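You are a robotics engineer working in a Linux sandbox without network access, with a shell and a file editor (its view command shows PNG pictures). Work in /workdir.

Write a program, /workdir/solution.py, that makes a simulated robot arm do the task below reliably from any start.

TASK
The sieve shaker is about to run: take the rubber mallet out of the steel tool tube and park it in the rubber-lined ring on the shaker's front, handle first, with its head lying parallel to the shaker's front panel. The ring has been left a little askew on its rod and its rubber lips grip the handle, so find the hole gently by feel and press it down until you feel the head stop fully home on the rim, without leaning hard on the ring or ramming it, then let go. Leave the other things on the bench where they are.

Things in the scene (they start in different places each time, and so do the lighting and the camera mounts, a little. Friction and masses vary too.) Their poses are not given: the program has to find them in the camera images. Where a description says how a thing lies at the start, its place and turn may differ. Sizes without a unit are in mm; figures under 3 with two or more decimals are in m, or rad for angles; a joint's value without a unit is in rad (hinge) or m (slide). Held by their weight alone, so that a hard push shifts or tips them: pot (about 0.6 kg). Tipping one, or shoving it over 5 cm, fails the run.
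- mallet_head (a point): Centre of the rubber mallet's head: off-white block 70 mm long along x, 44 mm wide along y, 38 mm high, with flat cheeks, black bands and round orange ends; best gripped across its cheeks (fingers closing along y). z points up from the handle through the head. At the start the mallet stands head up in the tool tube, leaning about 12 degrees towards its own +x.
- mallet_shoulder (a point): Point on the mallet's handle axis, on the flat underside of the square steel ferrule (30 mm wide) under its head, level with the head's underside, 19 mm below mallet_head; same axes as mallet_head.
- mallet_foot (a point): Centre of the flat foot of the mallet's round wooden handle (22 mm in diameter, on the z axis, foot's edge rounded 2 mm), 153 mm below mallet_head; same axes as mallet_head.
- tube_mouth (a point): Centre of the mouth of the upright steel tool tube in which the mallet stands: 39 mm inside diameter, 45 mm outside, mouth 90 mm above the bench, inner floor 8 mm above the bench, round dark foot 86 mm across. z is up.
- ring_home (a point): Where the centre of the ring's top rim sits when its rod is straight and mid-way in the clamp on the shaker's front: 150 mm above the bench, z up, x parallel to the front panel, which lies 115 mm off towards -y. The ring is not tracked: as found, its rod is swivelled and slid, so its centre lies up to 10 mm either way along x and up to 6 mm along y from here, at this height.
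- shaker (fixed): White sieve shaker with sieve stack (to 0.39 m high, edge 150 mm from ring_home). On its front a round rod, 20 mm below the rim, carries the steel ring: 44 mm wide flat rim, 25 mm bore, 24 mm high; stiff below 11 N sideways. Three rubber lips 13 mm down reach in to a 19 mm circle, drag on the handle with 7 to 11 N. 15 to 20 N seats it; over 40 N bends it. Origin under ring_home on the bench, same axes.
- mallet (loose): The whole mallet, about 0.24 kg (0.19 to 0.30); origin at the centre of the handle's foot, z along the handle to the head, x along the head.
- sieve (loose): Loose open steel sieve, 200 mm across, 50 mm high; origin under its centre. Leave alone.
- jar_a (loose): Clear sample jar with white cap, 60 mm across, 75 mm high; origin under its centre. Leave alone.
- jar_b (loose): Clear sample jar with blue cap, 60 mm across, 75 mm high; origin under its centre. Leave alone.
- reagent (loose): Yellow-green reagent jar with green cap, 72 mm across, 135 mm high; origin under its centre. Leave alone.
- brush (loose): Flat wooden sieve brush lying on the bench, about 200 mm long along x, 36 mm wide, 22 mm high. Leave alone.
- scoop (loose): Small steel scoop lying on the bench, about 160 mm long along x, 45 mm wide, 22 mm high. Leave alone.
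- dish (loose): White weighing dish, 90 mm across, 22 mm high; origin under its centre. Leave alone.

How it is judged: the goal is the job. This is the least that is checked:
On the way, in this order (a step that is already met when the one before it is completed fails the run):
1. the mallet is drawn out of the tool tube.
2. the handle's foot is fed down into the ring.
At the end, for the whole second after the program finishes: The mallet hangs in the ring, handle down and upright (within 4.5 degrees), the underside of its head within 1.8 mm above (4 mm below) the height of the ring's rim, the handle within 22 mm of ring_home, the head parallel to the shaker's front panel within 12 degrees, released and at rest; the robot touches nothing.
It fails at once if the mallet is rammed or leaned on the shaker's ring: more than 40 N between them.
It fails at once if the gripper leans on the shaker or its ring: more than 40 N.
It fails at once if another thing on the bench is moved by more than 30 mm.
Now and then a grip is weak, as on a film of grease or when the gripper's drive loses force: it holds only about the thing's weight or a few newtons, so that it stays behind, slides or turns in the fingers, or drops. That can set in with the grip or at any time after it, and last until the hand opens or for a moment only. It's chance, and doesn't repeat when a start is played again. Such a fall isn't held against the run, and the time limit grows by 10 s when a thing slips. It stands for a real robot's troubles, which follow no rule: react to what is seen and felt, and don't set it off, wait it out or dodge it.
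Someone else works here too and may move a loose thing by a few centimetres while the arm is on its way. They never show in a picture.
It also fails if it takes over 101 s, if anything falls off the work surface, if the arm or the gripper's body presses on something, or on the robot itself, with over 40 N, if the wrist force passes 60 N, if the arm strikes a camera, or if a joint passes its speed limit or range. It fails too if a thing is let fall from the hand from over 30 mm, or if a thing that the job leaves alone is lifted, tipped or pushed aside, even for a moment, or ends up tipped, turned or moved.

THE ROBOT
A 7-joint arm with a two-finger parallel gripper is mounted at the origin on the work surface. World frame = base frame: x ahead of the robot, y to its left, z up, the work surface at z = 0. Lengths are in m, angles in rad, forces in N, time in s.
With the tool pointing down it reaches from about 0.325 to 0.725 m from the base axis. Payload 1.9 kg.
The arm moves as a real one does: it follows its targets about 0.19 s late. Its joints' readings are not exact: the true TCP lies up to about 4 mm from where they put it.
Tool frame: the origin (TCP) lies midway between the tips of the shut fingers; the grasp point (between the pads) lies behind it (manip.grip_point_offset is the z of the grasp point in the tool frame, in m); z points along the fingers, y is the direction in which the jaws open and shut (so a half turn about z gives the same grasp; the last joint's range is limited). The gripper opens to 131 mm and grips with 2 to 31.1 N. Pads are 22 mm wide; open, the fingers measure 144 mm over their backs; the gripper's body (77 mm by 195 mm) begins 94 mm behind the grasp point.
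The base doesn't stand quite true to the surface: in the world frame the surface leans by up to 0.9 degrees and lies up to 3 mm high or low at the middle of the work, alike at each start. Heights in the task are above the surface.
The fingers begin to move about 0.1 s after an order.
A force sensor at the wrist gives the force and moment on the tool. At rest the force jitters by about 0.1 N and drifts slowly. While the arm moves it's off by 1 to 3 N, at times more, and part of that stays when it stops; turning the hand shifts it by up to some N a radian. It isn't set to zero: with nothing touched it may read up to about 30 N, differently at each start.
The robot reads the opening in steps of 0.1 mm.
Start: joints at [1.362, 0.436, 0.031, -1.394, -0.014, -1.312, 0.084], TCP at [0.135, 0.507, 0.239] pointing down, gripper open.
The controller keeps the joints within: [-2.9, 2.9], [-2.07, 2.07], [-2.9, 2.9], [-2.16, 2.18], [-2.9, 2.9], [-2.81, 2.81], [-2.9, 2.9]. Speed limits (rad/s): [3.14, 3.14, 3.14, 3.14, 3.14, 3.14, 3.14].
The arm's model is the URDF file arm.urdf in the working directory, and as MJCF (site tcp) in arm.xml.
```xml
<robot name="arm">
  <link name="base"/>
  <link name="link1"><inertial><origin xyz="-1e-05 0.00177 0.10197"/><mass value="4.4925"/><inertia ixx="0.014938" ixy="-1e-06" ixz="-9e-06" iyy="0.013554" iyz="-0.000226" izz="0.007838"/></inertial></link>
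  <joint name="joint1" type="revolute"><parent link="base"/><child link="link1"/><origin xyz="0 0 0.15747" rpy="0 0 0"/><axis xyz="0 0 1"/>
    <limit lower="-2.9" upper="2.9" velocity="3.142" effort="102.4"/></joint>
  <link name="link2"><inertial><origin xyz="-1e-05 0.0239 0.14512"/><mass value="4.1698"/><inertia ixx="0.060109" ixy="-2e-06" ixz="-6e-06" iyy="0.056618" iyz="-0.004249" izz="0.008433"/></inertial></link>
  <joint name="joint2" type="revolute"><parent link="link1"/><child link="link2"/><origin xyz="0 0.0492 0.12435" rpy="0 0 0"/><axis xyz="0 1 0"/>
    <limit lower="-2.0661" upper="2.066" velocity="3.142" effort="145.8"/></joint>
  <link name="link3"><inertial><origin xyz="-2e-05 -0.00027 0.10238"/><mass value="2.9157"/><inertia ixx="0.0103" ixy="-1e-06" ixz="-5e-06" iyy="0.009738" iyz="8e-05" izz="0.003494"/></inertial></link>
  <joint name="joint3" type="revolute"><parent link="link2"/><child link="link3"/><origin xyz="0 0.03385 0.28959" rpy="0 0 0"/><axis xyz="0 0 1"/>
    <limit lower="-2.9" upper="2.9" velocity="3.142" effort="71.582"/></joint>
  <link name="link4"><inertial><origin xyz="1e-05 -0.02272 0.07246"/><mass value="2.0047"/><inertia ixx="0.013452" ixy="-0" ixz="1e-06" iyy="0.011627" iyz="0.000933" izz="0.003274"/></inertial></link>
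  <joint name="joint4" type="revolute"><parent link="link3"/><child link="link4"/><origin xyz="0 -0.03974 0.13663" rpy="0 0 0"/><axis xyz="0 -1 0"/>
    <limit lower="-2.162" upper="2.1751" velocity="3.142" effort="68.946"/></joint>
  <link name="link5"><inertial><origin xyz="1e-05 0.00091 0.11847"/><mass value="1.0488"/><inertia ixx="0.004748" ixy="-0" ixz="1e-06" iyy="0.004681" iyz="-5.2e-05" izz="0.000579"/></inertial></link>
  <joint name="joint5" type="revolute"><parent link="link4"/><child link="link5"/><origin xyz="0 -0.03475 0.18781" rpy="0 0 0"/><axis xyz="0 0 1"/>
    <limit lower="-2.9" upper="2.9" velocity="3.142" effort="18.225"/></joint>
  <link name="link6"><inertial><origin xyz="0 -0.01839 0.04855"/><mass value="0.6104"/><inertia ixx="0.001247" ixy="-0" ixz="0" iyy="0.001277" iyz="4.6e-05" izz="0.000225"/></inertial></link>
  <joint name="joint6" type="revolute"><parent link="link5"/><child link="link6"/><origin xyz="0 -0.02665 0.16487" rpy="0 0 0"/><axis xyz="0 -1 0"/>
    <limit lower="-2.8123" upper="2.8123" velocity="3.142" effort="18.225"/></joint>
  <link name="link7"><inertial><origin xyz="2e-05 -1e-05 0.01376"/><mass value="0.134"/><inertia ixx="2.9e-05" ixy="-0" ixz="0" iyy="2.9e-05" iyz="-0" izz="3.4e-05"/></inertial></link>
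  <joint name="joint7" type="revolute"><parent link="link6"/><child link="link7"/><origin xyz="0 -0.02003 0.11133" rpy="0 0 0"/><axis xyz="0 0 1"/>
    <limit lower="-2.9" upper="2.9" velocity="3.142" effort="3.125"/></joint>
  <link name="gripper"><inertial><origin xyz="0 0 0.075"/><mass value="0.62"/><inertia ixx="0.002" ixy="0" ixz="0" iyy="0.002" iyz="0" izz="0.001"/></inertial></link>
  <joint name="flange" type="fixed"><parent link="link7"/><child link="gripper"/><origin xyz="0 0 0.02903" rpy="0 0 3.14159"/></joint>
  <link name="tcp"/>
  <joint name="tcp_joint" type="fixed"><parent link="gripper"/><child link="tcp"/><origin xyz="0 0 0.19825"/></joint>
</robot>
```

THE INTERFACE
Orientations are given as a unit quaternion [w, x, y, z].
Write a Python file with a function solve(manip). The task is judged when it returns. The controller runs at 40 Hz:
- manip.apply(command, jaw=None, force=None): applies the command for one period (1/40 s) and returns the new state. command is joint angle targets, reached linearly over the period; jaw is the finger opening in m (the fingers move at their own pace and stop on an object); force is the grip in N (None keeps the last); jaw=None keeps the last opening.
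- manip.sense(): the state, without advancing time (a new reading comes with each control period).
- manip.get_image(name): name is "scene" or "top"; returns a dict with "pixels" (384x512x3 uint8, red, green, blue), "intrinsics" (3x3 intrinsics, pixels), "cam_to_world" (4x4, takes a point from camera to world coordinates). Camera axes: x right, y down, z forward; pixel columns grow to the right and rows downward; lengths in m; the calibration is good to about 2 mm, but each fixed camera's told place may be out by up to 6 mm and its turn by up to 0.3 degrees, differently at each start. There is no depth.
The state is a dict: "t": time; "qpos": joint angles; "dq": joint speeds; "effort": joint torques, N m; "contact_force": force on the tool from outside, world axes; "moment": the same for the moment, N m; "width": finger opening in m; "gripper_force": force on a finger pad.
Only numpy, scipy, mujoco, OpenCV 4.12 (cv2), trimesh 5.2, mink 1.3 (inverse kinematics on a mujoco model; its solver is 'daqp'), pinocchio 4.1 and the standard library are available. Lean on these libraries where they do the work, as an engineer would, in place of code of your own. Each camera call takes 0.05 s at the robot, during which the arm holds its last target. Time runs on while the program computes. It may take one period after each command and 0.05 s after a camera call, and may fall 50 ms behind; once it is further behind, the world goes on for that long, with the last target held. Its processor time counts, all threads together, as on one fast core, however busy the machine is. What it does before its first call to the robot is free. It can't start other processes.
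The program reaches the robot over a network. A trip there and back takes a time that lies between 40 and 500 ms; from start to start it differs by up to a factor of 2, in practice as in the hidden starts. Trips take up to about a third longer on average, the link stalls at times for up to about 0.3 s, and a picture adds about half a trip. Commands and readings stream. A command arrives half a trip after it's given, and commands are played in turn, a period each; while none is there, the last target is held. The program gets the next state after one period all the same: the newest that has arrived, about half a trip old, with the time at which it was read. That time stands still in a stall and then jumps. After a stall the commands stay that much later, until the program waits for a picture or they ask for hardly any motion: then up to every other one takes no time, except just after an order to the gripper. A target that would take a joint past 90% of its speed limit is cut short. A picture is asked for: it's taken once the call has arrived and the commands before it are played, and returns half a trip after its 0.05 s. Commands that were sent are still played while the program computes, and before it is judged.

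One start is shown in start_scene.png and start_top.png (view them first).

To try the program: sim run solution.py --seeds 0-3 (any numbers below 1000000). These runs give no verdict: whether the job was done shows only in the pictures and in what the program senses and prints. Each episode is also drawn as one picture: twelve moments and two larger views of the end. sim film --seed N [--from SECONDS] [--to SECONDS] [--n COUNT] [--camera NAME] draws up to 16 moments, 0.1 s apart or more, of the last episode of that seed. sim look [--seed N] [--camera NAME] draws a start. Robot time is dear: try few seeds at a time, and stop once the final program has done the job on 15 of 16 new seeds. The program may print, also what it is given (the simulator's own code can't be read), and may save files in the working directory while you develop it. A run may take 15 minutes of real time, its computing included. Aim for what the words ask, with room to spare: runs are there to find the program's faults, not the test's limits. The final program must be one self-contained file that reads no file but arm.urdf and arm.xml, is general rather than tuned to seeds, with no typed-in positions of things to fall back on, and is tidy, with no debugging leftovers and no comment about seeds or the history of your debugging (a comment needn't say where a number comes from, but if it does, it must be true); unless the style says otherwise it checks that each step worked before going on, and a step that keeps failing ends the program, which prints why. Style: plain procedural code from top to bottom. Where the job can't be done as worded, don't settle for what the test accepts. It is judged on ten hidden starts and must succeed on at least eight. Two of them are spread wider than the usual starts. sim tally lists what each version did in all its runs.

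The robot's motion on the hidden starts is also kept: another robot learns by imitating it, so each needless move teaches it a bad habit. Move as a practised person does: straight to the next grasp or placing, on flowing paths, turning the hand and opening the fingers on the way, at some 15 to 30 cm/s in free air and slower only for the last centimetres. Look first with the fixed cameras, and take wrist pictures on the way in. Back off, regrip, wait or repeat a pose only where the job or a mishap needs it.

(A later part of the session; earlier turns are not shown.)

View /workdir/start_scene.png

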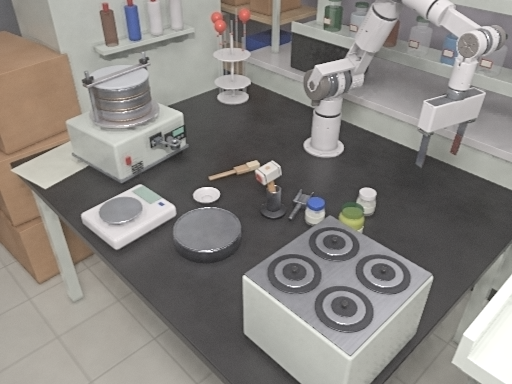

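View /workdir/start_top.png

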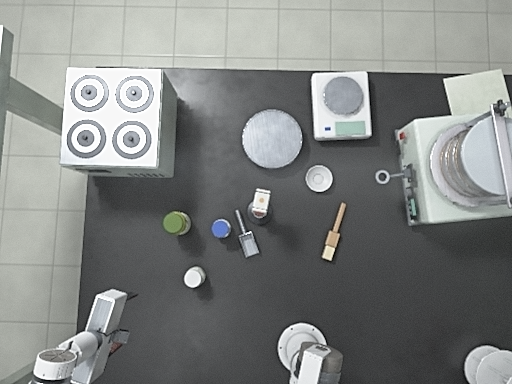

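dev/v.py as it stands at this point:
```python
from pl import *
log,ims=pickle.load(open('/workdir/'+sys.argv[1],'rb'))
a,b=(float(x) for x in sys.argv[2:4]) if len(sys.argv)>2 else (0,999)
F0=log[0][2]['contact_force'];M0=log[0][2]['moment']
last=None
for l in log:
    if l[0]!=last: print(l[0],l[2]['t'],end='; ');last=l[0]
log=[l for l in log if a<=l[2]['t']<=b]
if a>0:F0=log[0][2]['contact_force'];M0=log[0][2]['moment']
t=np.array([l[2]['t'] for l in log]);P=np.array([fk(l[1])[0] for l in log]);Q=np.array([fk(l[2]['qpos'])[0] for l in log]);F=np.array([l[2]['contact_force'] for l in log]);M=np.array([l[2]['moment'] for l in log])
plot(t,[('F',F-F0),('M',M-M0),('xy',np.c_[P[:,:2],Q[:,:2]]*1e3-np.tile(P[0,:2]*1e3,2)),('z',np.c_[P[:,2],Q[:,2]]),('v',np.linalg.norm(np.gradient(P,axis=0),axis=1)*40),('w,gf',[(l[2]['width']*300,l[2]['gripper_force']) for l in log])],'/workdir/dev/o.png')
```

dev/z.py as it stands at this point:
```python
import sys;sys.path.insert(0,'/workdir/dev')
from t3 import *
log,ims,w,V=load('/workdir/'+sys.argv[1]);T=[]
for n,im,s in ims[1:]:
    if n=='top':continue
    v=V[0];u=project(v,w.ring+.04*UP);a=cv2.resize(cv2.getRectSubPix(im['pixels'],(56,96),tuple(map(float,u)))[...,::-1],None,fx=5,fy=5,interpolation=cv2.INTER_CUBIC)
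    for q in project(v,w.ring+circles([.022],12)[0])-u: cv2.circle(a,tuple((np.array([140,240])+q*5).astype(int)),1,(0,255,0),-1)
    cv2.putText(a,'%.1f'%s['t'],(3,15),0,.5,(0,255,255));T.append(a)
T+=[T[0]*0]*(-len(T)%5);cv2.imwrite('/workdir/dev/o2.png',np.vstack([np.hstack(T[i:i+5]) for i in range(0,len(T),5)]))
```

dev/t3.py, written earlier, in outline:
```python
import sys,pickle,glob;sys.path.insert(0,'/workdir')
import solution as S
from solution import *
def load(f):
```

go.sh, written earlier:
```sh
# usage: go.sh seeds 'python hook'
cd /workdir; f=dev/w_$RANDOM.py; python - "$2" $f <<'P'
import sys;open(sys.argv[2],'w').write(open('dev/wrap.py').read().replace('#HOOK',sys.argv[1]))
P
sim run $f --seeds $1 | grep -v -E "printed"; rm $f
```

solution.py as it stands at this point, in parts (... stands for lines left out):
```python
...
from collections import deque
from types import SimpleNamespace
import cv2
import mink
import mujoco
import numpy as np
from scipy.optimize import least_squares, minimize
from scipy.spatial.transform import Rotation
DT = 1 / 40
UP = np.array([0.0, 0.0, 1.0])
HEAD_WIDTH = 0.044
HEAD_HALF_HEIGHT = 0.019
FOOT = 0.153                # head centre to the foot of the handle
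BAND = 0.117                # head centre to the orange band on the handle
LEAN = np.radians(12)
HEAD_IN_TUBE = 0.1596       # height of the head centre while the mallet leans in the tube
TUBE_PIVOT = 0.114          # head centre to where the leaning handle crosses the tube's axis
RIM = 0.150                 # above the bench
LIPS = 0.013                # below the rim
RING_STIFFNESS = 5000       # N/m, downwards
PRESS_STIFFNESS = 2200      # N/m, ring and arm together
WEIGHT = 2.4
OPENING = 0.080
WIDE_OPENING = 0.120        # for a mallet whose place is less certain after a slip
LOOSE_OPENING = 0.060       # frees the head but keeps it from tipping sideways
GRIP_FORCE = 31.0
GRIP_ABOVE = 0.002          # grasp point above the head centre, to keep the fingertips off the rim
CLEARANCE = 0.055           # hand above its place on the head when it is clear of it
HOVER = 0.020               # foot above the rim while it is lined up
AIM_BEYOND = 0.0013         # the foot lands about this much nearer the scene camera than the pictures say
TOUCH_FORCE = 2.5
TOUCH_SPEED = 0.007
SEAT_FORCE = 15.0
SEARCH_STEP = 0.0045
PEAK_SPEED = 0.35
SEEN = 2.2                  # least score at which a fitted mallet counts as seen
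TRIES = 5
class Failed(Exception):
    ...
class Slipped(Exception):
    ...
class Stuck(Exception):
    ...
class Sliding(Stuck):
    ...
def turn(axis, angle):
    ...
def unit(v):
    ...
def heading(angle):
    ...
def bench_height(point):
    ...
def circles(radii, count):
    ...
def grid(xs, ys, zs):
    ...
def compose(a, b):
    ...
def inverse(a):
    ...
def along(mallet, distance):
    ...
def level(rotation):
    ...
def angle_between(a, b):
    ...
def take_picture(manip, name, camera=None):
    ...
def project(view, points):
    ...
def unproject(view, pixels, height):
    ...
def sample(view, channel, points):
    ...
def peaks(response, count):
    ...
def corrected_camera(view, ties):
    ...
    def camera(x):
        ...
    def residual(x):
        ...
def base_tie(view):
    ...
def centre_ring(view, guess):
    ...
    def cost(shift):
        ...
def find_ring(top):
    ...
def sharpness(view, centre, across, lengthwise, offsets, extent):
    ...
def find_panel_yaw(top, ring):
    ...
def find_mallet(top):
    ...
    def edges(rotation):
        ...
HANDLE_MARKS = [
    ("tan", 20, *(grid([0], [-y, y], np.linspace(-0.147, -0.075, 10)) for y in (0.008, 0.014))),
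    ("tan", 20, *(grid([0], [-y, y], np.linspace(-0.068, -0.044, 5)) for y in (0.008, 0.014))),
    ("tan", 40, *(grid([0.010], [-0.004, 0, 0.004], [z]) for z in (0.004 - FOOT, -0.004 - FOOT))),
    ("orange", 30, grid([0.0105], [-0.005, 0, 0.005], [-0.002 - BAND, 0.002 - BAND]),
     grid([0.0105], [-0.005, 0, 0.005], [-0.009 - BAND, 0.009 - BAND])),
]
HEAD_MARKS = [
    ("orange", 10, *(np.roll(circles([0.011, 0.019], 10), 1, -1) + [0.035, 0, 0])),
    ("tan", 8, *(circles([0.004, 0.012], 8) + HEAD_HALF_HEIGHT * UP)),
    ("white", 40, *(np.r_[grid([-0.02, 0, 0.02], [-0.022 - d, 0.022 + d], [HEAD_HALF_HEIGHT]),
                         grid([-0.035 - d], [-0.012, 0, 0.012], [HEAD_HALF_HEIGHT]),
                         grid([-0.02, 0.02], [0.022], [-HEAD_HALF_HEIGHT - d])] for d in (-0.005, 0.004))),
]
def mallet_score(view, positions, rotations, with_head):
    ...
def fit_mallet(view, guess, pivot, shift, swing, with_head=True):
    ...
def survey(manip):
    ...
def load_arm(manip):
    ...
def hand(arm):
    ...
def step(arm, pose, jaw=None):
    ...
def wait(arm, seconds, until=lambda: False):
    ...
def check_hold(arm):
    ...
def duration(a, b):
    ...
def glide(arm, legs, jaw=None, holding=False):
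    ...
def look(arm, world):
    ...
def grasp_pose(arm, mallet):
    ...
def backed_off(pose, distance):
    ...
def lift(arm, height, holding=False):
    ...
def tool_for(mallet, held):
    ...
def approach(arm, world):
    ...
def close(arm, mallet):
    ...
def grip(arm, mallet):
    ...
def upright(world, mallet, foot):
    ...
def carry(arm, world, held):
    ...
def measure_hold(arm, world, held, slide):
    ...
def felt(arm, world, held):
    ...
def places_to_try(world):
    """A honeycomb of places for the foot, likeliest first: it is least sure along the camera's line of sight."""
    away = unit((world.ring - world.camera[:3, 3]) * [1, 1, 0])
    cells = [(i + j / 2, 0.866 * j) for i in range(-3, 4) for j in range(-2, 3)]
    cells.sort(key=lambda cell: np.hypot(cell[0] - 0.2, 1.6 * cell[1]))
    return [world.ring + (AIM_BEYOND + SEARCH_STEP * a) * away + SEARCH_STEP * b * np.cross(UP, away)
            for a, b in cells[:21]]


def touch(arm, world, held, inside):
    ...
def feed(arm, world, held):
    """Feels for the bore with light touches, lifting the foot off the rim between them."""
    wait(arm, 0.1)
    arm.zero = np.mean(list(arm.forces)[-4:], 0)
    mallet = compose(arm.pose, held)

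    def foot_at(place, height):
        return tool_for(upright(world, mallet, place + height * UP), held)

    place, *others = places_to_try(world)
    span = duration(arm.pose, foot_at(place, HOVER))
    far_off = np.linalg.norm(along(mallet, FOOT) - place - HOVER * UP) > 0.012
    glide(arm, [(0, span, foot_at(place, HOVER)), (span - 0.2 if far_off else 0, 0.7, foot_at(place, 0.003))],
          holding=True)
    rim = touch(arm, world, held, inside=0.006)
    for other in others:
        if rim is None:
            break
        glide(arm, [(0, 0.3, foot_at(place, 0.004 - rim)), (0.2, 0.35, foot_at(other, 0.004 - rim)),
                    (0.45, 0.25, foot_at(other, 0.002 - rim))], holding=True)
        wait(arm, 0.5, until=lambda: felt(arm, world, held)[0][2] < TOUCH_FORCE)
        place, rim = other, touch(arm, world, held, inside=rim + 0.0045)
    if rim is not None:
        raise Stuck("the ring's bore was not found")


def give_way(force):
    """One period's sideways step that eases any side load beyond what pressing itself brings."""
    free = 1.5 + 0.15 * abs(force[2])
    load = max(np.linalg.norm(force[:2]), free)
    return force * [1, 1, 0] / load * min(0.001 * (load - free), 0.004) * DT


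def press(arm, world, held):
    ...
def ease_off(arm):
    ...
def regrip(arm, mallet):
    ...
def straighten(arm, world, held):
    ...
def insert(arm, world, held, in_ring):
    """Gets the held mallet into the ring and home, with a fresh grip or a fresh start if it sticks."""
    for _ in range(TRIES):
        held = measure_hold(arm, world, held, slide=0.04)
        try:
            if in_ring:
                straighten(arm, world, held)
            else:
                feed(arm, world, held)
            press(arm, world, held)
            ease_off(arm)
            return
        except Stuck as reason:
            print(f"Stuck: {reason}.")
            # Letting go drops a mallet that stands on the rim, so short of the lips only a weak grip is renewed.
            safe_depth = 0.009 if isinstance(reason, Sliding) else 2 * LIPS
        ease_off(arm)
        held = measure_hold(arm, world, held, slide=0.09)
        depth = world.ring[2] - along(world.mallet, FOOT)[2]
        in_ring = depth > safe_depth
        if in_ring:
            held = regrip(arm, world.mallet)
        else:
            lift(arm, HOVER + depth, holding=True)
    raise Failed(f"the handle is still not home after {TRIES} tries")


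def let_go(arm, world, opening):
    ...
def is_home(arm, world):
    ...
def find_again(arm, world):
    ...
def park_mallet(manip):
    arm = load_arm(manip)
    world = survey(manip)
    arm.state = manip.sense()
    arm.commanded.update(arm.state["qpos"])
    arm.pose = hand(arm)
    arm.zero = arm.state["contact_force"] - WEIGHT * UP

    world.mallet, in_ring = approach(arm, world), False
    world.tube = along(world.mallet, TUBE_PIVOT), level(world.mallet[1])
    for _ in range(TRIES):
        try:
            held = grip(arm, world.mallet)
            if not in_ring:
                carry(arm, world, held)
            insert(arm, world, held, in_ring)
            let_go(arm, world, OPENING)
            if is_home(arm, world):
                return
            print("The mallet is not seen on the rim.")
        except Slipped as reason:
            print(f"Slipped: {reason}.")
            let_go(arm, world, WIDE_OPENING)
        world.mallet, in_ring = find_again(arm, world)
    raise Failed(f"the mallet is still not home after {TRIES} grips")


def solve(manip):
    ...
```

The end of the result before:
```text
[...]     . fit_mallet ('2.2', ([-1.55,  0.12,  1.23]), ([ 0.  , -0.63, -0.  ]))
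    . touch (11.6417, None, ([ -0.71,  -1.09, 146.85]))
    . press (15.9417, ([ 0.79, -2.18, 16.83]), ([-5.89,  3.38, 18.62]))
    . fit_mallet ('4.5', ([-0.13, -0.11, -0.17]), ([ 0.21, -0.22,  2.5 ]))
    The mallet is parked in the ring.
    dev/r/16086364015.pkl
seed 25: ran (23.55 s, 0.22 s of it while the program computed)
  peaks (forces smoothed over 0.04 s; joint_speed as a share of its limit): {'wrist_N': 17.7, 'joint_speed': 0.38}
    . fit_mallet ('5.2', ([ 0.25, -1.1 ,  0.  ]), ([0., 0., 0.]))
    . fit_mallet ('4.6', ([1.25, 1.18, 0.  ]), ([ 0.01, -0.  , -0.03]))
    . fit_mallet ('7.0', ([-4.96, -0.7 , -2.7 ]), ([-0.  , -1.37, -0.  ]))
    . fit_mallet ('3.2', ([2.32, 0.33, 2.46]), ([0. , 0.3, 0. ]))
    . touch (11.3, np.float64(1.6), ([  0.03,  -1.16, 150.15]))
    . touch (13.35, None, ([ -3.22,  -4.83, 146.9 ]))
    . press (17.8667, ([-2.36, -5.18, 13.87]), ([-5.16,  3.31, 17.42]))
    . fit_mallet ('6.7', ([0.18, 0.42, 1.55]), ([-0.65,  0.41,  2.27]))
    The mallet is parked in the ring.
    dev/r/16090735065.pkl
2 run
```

```bash
cd /workdir; python - <<'E'
s=open('solution.py').read()
def rep(a,b):
    global s
    assert s.count(a)==1,(s.count(a),a);s=s.replace(a,b)
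a=s.index('    place, *others =');b=s.index('def give_way')
s=s[:a]+'''    place = world.places[0]
    span = duration(arm.pose, foot_at(place, HOVER))
    far_off = np.linalg.norm(along(mallet, FOOT) - place - HOVER * UP) > 0.012
    glide(arm, [(0, span, foot_at(place, HOVER)), (span - 0.2 if far_off else 0, 0.7, foot_at(place, 0.003))],
          holding=True)
    rim = first_rim = touch(arm, world, held, inside=0.006)
    while rim is not None:
        place = world.places.pop(0)
        if not world.places:
            raise Failed("the ring's bore was not found")
        if abs(rim - first_rim) > 0.0025:
            raise Stuck("the mallet has shifted in the fingers")
        glide(arm, [(0, 0.3, foot_at(place, 0.004 - rim)), (0.2, 0.35, foot_at(world.places[0], 0.004 - rim)),
                    (0.45, 0.25, foot_at(world.places[0], 0.002 - rim))], holding=True)
        wait(arm, 0.5, until=lambda: felt(arm, world, held)[0][2] < TOUCH_FORCE)
        rim = touch(arm, world, held, inside=rim + 0.0045)


'''+s[b:]
rep('for a, b in cells[:21]]','for a, b in cells[:25]]')
rep('''        in_ring = depth > safe_depth
''','''        at_rim = along(world.mallet, FOOT - depth)
        in_ring = depth > safe_depth and np.linalg.norm((at_rim - world.ring)[:2]) < 0.015
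''')
rep('''    world = survey(manip)
''','''    world = survey(manip)
    world.places = places_to_try(world)
''')
open('solution.py','w').write(s)
E
bash dev/go.sh 29 "FAULT=('feed',5,0.,2.);S['AIM_BEYOND']=-.006"; bash dev/go.sh 30 "FAULT=('carry',1,.0465,31.,30)"; bash dev/go.sh 31 "FAULT=('close',1,0.,2.)"; bash dev/go.sh 32-37 "" | grep -v fit_m | tee dev/a.txt
```

```text
seed 29: ran (26.44 s, 0.07 s of it while the program computed)
  peaks (forces smoothed over 0.04 s; joint_speed as a share of its limit): {'wrist_N': 18.33, 'joint_speed': 0.27}
    . fit_mallet ('5.3', ([-1.04, -4.12,  0.  ]), ([0., 0., 0.]))
    . fit_mallet ('4.9', ([ 0.87, -0.24,  0.  ]), ([ 0.24,  0.  , -1.11]))
    . fit_mallet ('6.6', ([-0.57,  0.07, -0.81]), ([-0.  ,  0.98,  0.  ]))
    . fit_mallet ('3.6', ([-1.23,  0.15, -0.65]), ([ 0.  , -0.54, -0.  ]))
    FAULT ('feed', 5, 0.0, 2.0) 8.3583
    . touch (10.575, np.float64(1.2), ([  4.58,   4.36, 150.59]))
    . touch (12.7833, None, ([ -0.05,   1.21, 144.95]))
    Stuck: the fingers slide down over the head.
    . fit_mallet ('5.5', ([ 3.59, -0.44, 24.66]), ([ 0.  ,  1.03, -0.  ]))
    . fit_mallet ('2.9', ([ 0.77, -0.09,  2.68]), ([ 0.  ,  0.25, -0.  ]))
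    . fit_mallet ('5.5', ([23.44, -2.93, -4.69]), ([-0.  ,  9.43,  0.  ]))
    . fit_mallet ('2.9', ([ 1.75, -0.22,  4.6 ]), ([-0.  ,  0.65,  0.  ]))
    . press (20.7917, ([ 1.9 , -0.82, 18.75]), ([-5.87,  0.74, 16.98]))
    . fit_mallet ('6.1', ([-0.48, -0.12,  0.05]), ([ 0.29, -0.84,  4.62]))
    The mallet is parked in the ring.
    dev/r/16164476568.pkl
1 run
seed 30: ran (49.93 s, 0.29 s of it while the program computed)
  peaks (forces smoothed over 0.04 s; joint_speed as a share of its limit): {'wrist_N': 19.56, 'joint_speed': 0.48}
    . fit_mallet ('4.2', ([4.47, 1.47, 0.  ]), ([0., 0., 0.]))
    . fit_mallet ('3.7', ([1.22, 1.38, 0.  ]), ([-0.86,  0.  ,  4.06]))
    FAULT ('carry', 1, 0.0465, 31.0, 30) 5.4583
    Slipped: the fingers are 38 mm apart, not on the head's cheeks.
    . fit_mallet ('1.3', ([40.96, 51.03, 28.24]), ([-15.49,  22.82,  22.71]))
    . fit_mallet ('4.4', ([ 21.99, -11.74,  -2.5 ]), ([-3.49, 14.12, -4.08]))
    . fit_mallet ('5.3', ([-7.64, -0.74, -3.89]), ([-0.  ,  0.55,  0.  ]))
    . fit_mallet ('2.4', ([ 2.72,  0.26, -1.82]), ([-0.  ,  2.23,  0.  ]))
    . touch (16.725, None, ([ -0.24,  -1.04, 146.57]))
    Stuck: the handle stops short.
    . fit_mallet ('5.1', ([-3.31, -0.32,  0.88]), ([-0.  , -1.67, -0.  ]))
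    . fit_mallet ('2.4', ([ 0.42,  0.04, -2.82]), ([0.  , 1.55, 0.  ]))
    . fit_mallet ('5.3', ([0.08, 0.01, 1.91]), ([ 0.  , -0.79,  0.  ]))
    . fit_mallet ('2.6', ([-0.76, -0.07, -1.88]), ([ 0.  , -0.36,  0.  ]))
    . touch (23.225, None, ([ -0.67,  -1.04, 146.82]))
    Stuck: the handle stops short.
    . fit_mallet ('4.9', ([1.9 , 0.18, 3.05]), ([0.  , 1.38, 0.  ]))
    . fit_mallet ('2.2', ([ 0.62,  0.06, -4.53]), ([-0.  ,  1.71,  0.  ]))
    . fit_mallet ('5.2', ([-1.62, -0.16,  3.27]), ([-0. , -3.2,  0. ]))
    . fit_mallet ('2.5', ([ 3.24,  0.31, -2.48]), ([-0.  ,  2.86, -0.  ]))
    . touch (29.6333, None, ([ -0.75,  -1.05, 146.9 ]))
    Stuck: the handle stops short.
    . fit_mallet ('5.1', ([-3.98, -0.38,  3.85]), ([-0.  , -1.66, -0.  ]))
    . fit_mallet ('2.5', ([ 0.96,  0.09, -3.89]), ([0.  , 1.26, 0.  ]))
    . fit_mallet ('5.6', ([-0.33, -0.03,  2.78]), ([ 0.  , -1.87,  0.  ]))
    . fit_mallet ('2.6', ([ 0.6 ,  0.06, -2.78]), ([-0.  ,  1.04, -0.  ]))
    . touch (36.0917, None, ([ -0.73,  -1.04, 146.73]))
    Stuck: the handle stops short.
    . fit_mallet ('4.9', ([0.42, 0.04, 3.38]), ([0. , 0.4, 0. ]))
    . fit_mallet ('2.3', ([-1.24, -0.12, -3.54]), ([-0. ,  0.2,  0. ]))
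    . fit_mallet ('5.2', ([2.07, 0.2 , 2.45]), ([-0.  , -1.29,  0.  ]))
    . fit_mallet ('2.5', ([ 0.74,  0.07, -2.3 ]), ([-0.  ,  1.36, -0.  ]))
    . touch (42.6583, None, ([ -0.73,  -1.05, 146.79]))
    Stuck: the handle stops short.
    . fit_mallet ('5.2', ([-3.24, -0.31,  3.23]), ([-0.  , -0.93, -0.  ]))
    . fit_mallet ('2.5', ([ 0.9 ,  0.09, -4.28]), ([0.  , 1.55, 0.  ]))
    Stopped: the handle is still not home after 5 tries.
    dev/r/16247465826.pkl
1 run
seed 31: ran (26.25 s, 0.14 s of it while the program computed)
  peaks (forces smoothed over 0.04 s; joint_speed as a share of its limit): {'wrist_N': 19.72, 'joint_speed': 0.45}
    . fit_mallet ('3.1', ([0.07, 3.83, 0.  ]), ([0., 0., 0.]))
    . fit_mallet ('2.6', ([-0.7 ,  1.15, -0.  ]), ([-0.52, -0.  ,  2.44]))
    FAULT ('close', 1, 0.0, 2.0) 5.2667
    Slipped: the fingers closed with too little force.
    . fit_mallet ('1.4', ([ 7.11, 55.32, 26.35]), ([-22.92,   8.39,  28.13]))
    . fit_mallet ('2.5', ([21.21, -9.17, -2.25]), ([-0.6 , 14.28, -7.59]))
    . fit_mallet ('4.0', ([-3.65,  0.09, -1.98]), ([ 0.  , -2.19, -0.  ]))
    . fit_mallet ('1.9', ([ 0.68, -0.02,  0.72]), ([0.  , 0.27, 0.  ]))
    . touch (15.6333, None, ([ -0.68,  -1.08, 146.91]))
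    . press (20.55, ([ 1.71, -0.27, 15.65]), ([-4.2 ,  4.29, 18.32]))
    . fit_mallet ('4.4', ([ 0.  , -0.74,  0.15]), ([ 1.32, -0.02,  4.74]))
    The mallet is parked in the ring.
    dev/r/16289462772.pkl
1 run
seed 32: ran (21.94 s, 0.11 s of it while the program computed)
  peaks (forces smoothed over 0.04 s; joint_speed as a share of its limit): {'wrist_N': 21.49, 'joint_speed': 0.24}
    . touch (11.7333, None, ([ -0.77,  -1.04, 146.9 ]))
    . press (16.1417, ([ 0.33, -0.33, 15.44]), ([-4.95,  3.75, 19.25]))
    The mallet is parked in the ring.
    dev/r/16321316807.pkl
seed 33: ran (28.82 s, 0.08 s of it while the program computed)
  peaks (forces smoothed over 0.04 s; joint_speed as a share of its limit): {'wrist_N': 16.85, 'joint_speed': 0.26}
    . touch (10.7833, np.float64(0.9), ([  0.27,  -1.  , 150.46]))
    . touch (12.6417, np.float64(0.2), ([ -2.43,  -4.73, 151.32]))
    . touch (14.6583, np.float64(1.2), ([  2.59,   2.7 , 150.33]))
    . touch (16.4667, np.float64(0.2), ([  2.15,  -5.09, 151.21]))
    . touch (18.575, None, ([ -5.1 ,  -0.38, 148.28]))
    . press (22.9917, ([-0.2 ,  1.56, 16.5 ]), ([-0.63,  4.68, 16.13]))
    The mallet is parked in the ring.
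    dev/r/16332586065.pkl
seed 34: ran (21.3 s, 0.06 s of it while the program computed)
  peaks (forces smoothed over 0.04 s; joint_speed as a share of its limit): {'wrist_N': 21.05, 'joint_speed': 0.22}
    . touch (11.4583, None, ([ -0.78,  -1.05, 146.9 ]))
    . press (15.6583, ([ 0.87, -1.03, 15.88]), ([-5.63,  1.84, 15.68]))
    The mallet is parked in the ring.
    dev/r/16321771761.pkl
seed 35: ran (27.02 s, 0.08 s of it while the program computed)
  peaks (forces smoothed over 0.04 s; joint_speed as a share of its limit): {'wrist_N': 15.6, 'joint_speed': 0.24}
    . touch (10.375, np.float64(1.0), ([ -0.31,  -0.78, 150.47]))
    . touch (12.075, np.float64(0.3), ([ -2.98,  -4.49, 151.3 ]))
    . touch (13.875, np.float64(0.5), ([  2.22,   2.82, 150.95]))
    . touch (15.7417, np.float64(-0.0), ([  1.68,  -4.78, 151.47]))
    . touch (17.75, None, ([ -5.23,  -0.7 , 148.4 ]))
    . press (21.725, ([-3.3 , -0.82, 16.24]), ([-1.79,  2.08, 16.06]))
    The mallet is parked in the ring.
    dev/r/16326569868.pkl
seed 36: ran (21.89 s, 0.07 s of it while the program computed)
  peaks (forces smoothed over 0.04 s; joint_speed as a share of its limit): {'wrist_N': 19.09, 'joint_speed': 0.23}
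    . touch (11.7667, None, ([ -0.74,  -1.07, 146.84]))
    . press (16.175, ([ 1.66, -2.03, 16.89]), ([-3.77,  2.38, 16.83]))
    The mallet is parked in the ring.
    dev/r/16350793359.pkl
seed 37: ran (20.13 s, 0.17 s of it while the program computed)
  peaks (forces smoothed over 0.04 s; joint_speed as a share of its limit): {'wrist_N': 16.57, 'joint_speed': 0.42}
    . touch (10.8583, None, ([ -0.79,  -1.29, 147.  ]))
    . press (14.8583, ([-0.35, -0.51, 16.43]), ([-5.14,  1.45, 16.09]))
    The mallet is parked in the ring.
    dev/r/16347611439.pkl
6 run
```

```bash
cd /workdir/dev; python v.py dev/r/16247465826.pkl 14 27; python z.py dev/r/16247465826.pkl; cat > z2.py <<'E'
import sys;sys.path.insert(0,'/workdir/dev')
from t3 import *
T=[]
for f in sys.argv[1:]:
    log,ims,w,V=load('/workdir/dev/r/'+f+'.pkl');v=V[0];row=[]
    for im,c,sz in ((ims[1][1],w.ring,32),(ims[3][1],w.ring+.02*UP,32),(ims[-1][1],w.ring-.03*UP,48)):
        u=project(v,c);k=384/sz;a=cv2.resize(cv2.getRectSubPix(im['pixels'],(sz,sz),tuple(map(float,u)))[...,::-1],None,fx=k,fy=k,interpolation=cv2.INTER_CUBIC)
        for q in project(v,w.ring+circles([.0125,.022],12)).reshape(-1,2)-u: cv2.circle(a,tuple((192+q*k).astype(int)),1,(0,255,0),-1)
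        row.append(a)
    it=iter(ims);top=take_picture(SimpleNamespace(get_image=lambda n:ims[0][1]),'top');top['camera']=corrected_camera(top,[base_tie(top)])
    u=project(top,w.ring);a=cv2.resize(cv2.getRectSubPix(ims[0][1]['pixels'],(32,32),tuple(map(float,u)))[...,::-1],None,fx=12,fy=12,interpolation=cv2.INTER_CUBIC)
    for q in project(top,w.ring+circles([.0125,.022],12)).reshape(-1,2)-u: cv2.circle(a,tuple((192+q*12).astype(int)),1,(0,255,0),-1)
    T.append(np.hstack([a]+row))
cv2.imwrite('/workdir/dev/o3.png',np.vstack(T))
E
python z2.py 16332586065 16326569868 16289462772
```

View /workdir/dev/o.png

View /workdir/dev/o2.png

View /workdir/dev/o3.png

```text
approach 0.7917; grip 4.2083; close 4.9083; carry 5.4833; let_go 6.6583; find_again 7.1833; grip 8.0; close 9.4667; carry 10.2; measure_hold 12.9833; feed 13.65; touch 14.8417; press 16.7417; ease_off 18.1167; measure_hold 18.825; lift 19.4917; measure_hold 20.0917; feed 20.7; touch 21.5; press 23.225; ease_off 24.7667; measure_hold 25.3167; lift 25.9333; measure_hold 26.5333; feed 27.125; touch 27.9333; press 29.6583; ease_off 31.2; measure_hold 31.7583; lift 32.35; measure_hold 32.95; feed 33.5667; touch 34.3667; press 36.1167; ease_off 37.6417; measure_hold 38.1917; lift 38.7833; measure_hold 39.225; feed 40.1417; touch 40.9417; press 42.6917; ease_off 44.1917; measure_hold 44.7417; lift 45.3333;
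```

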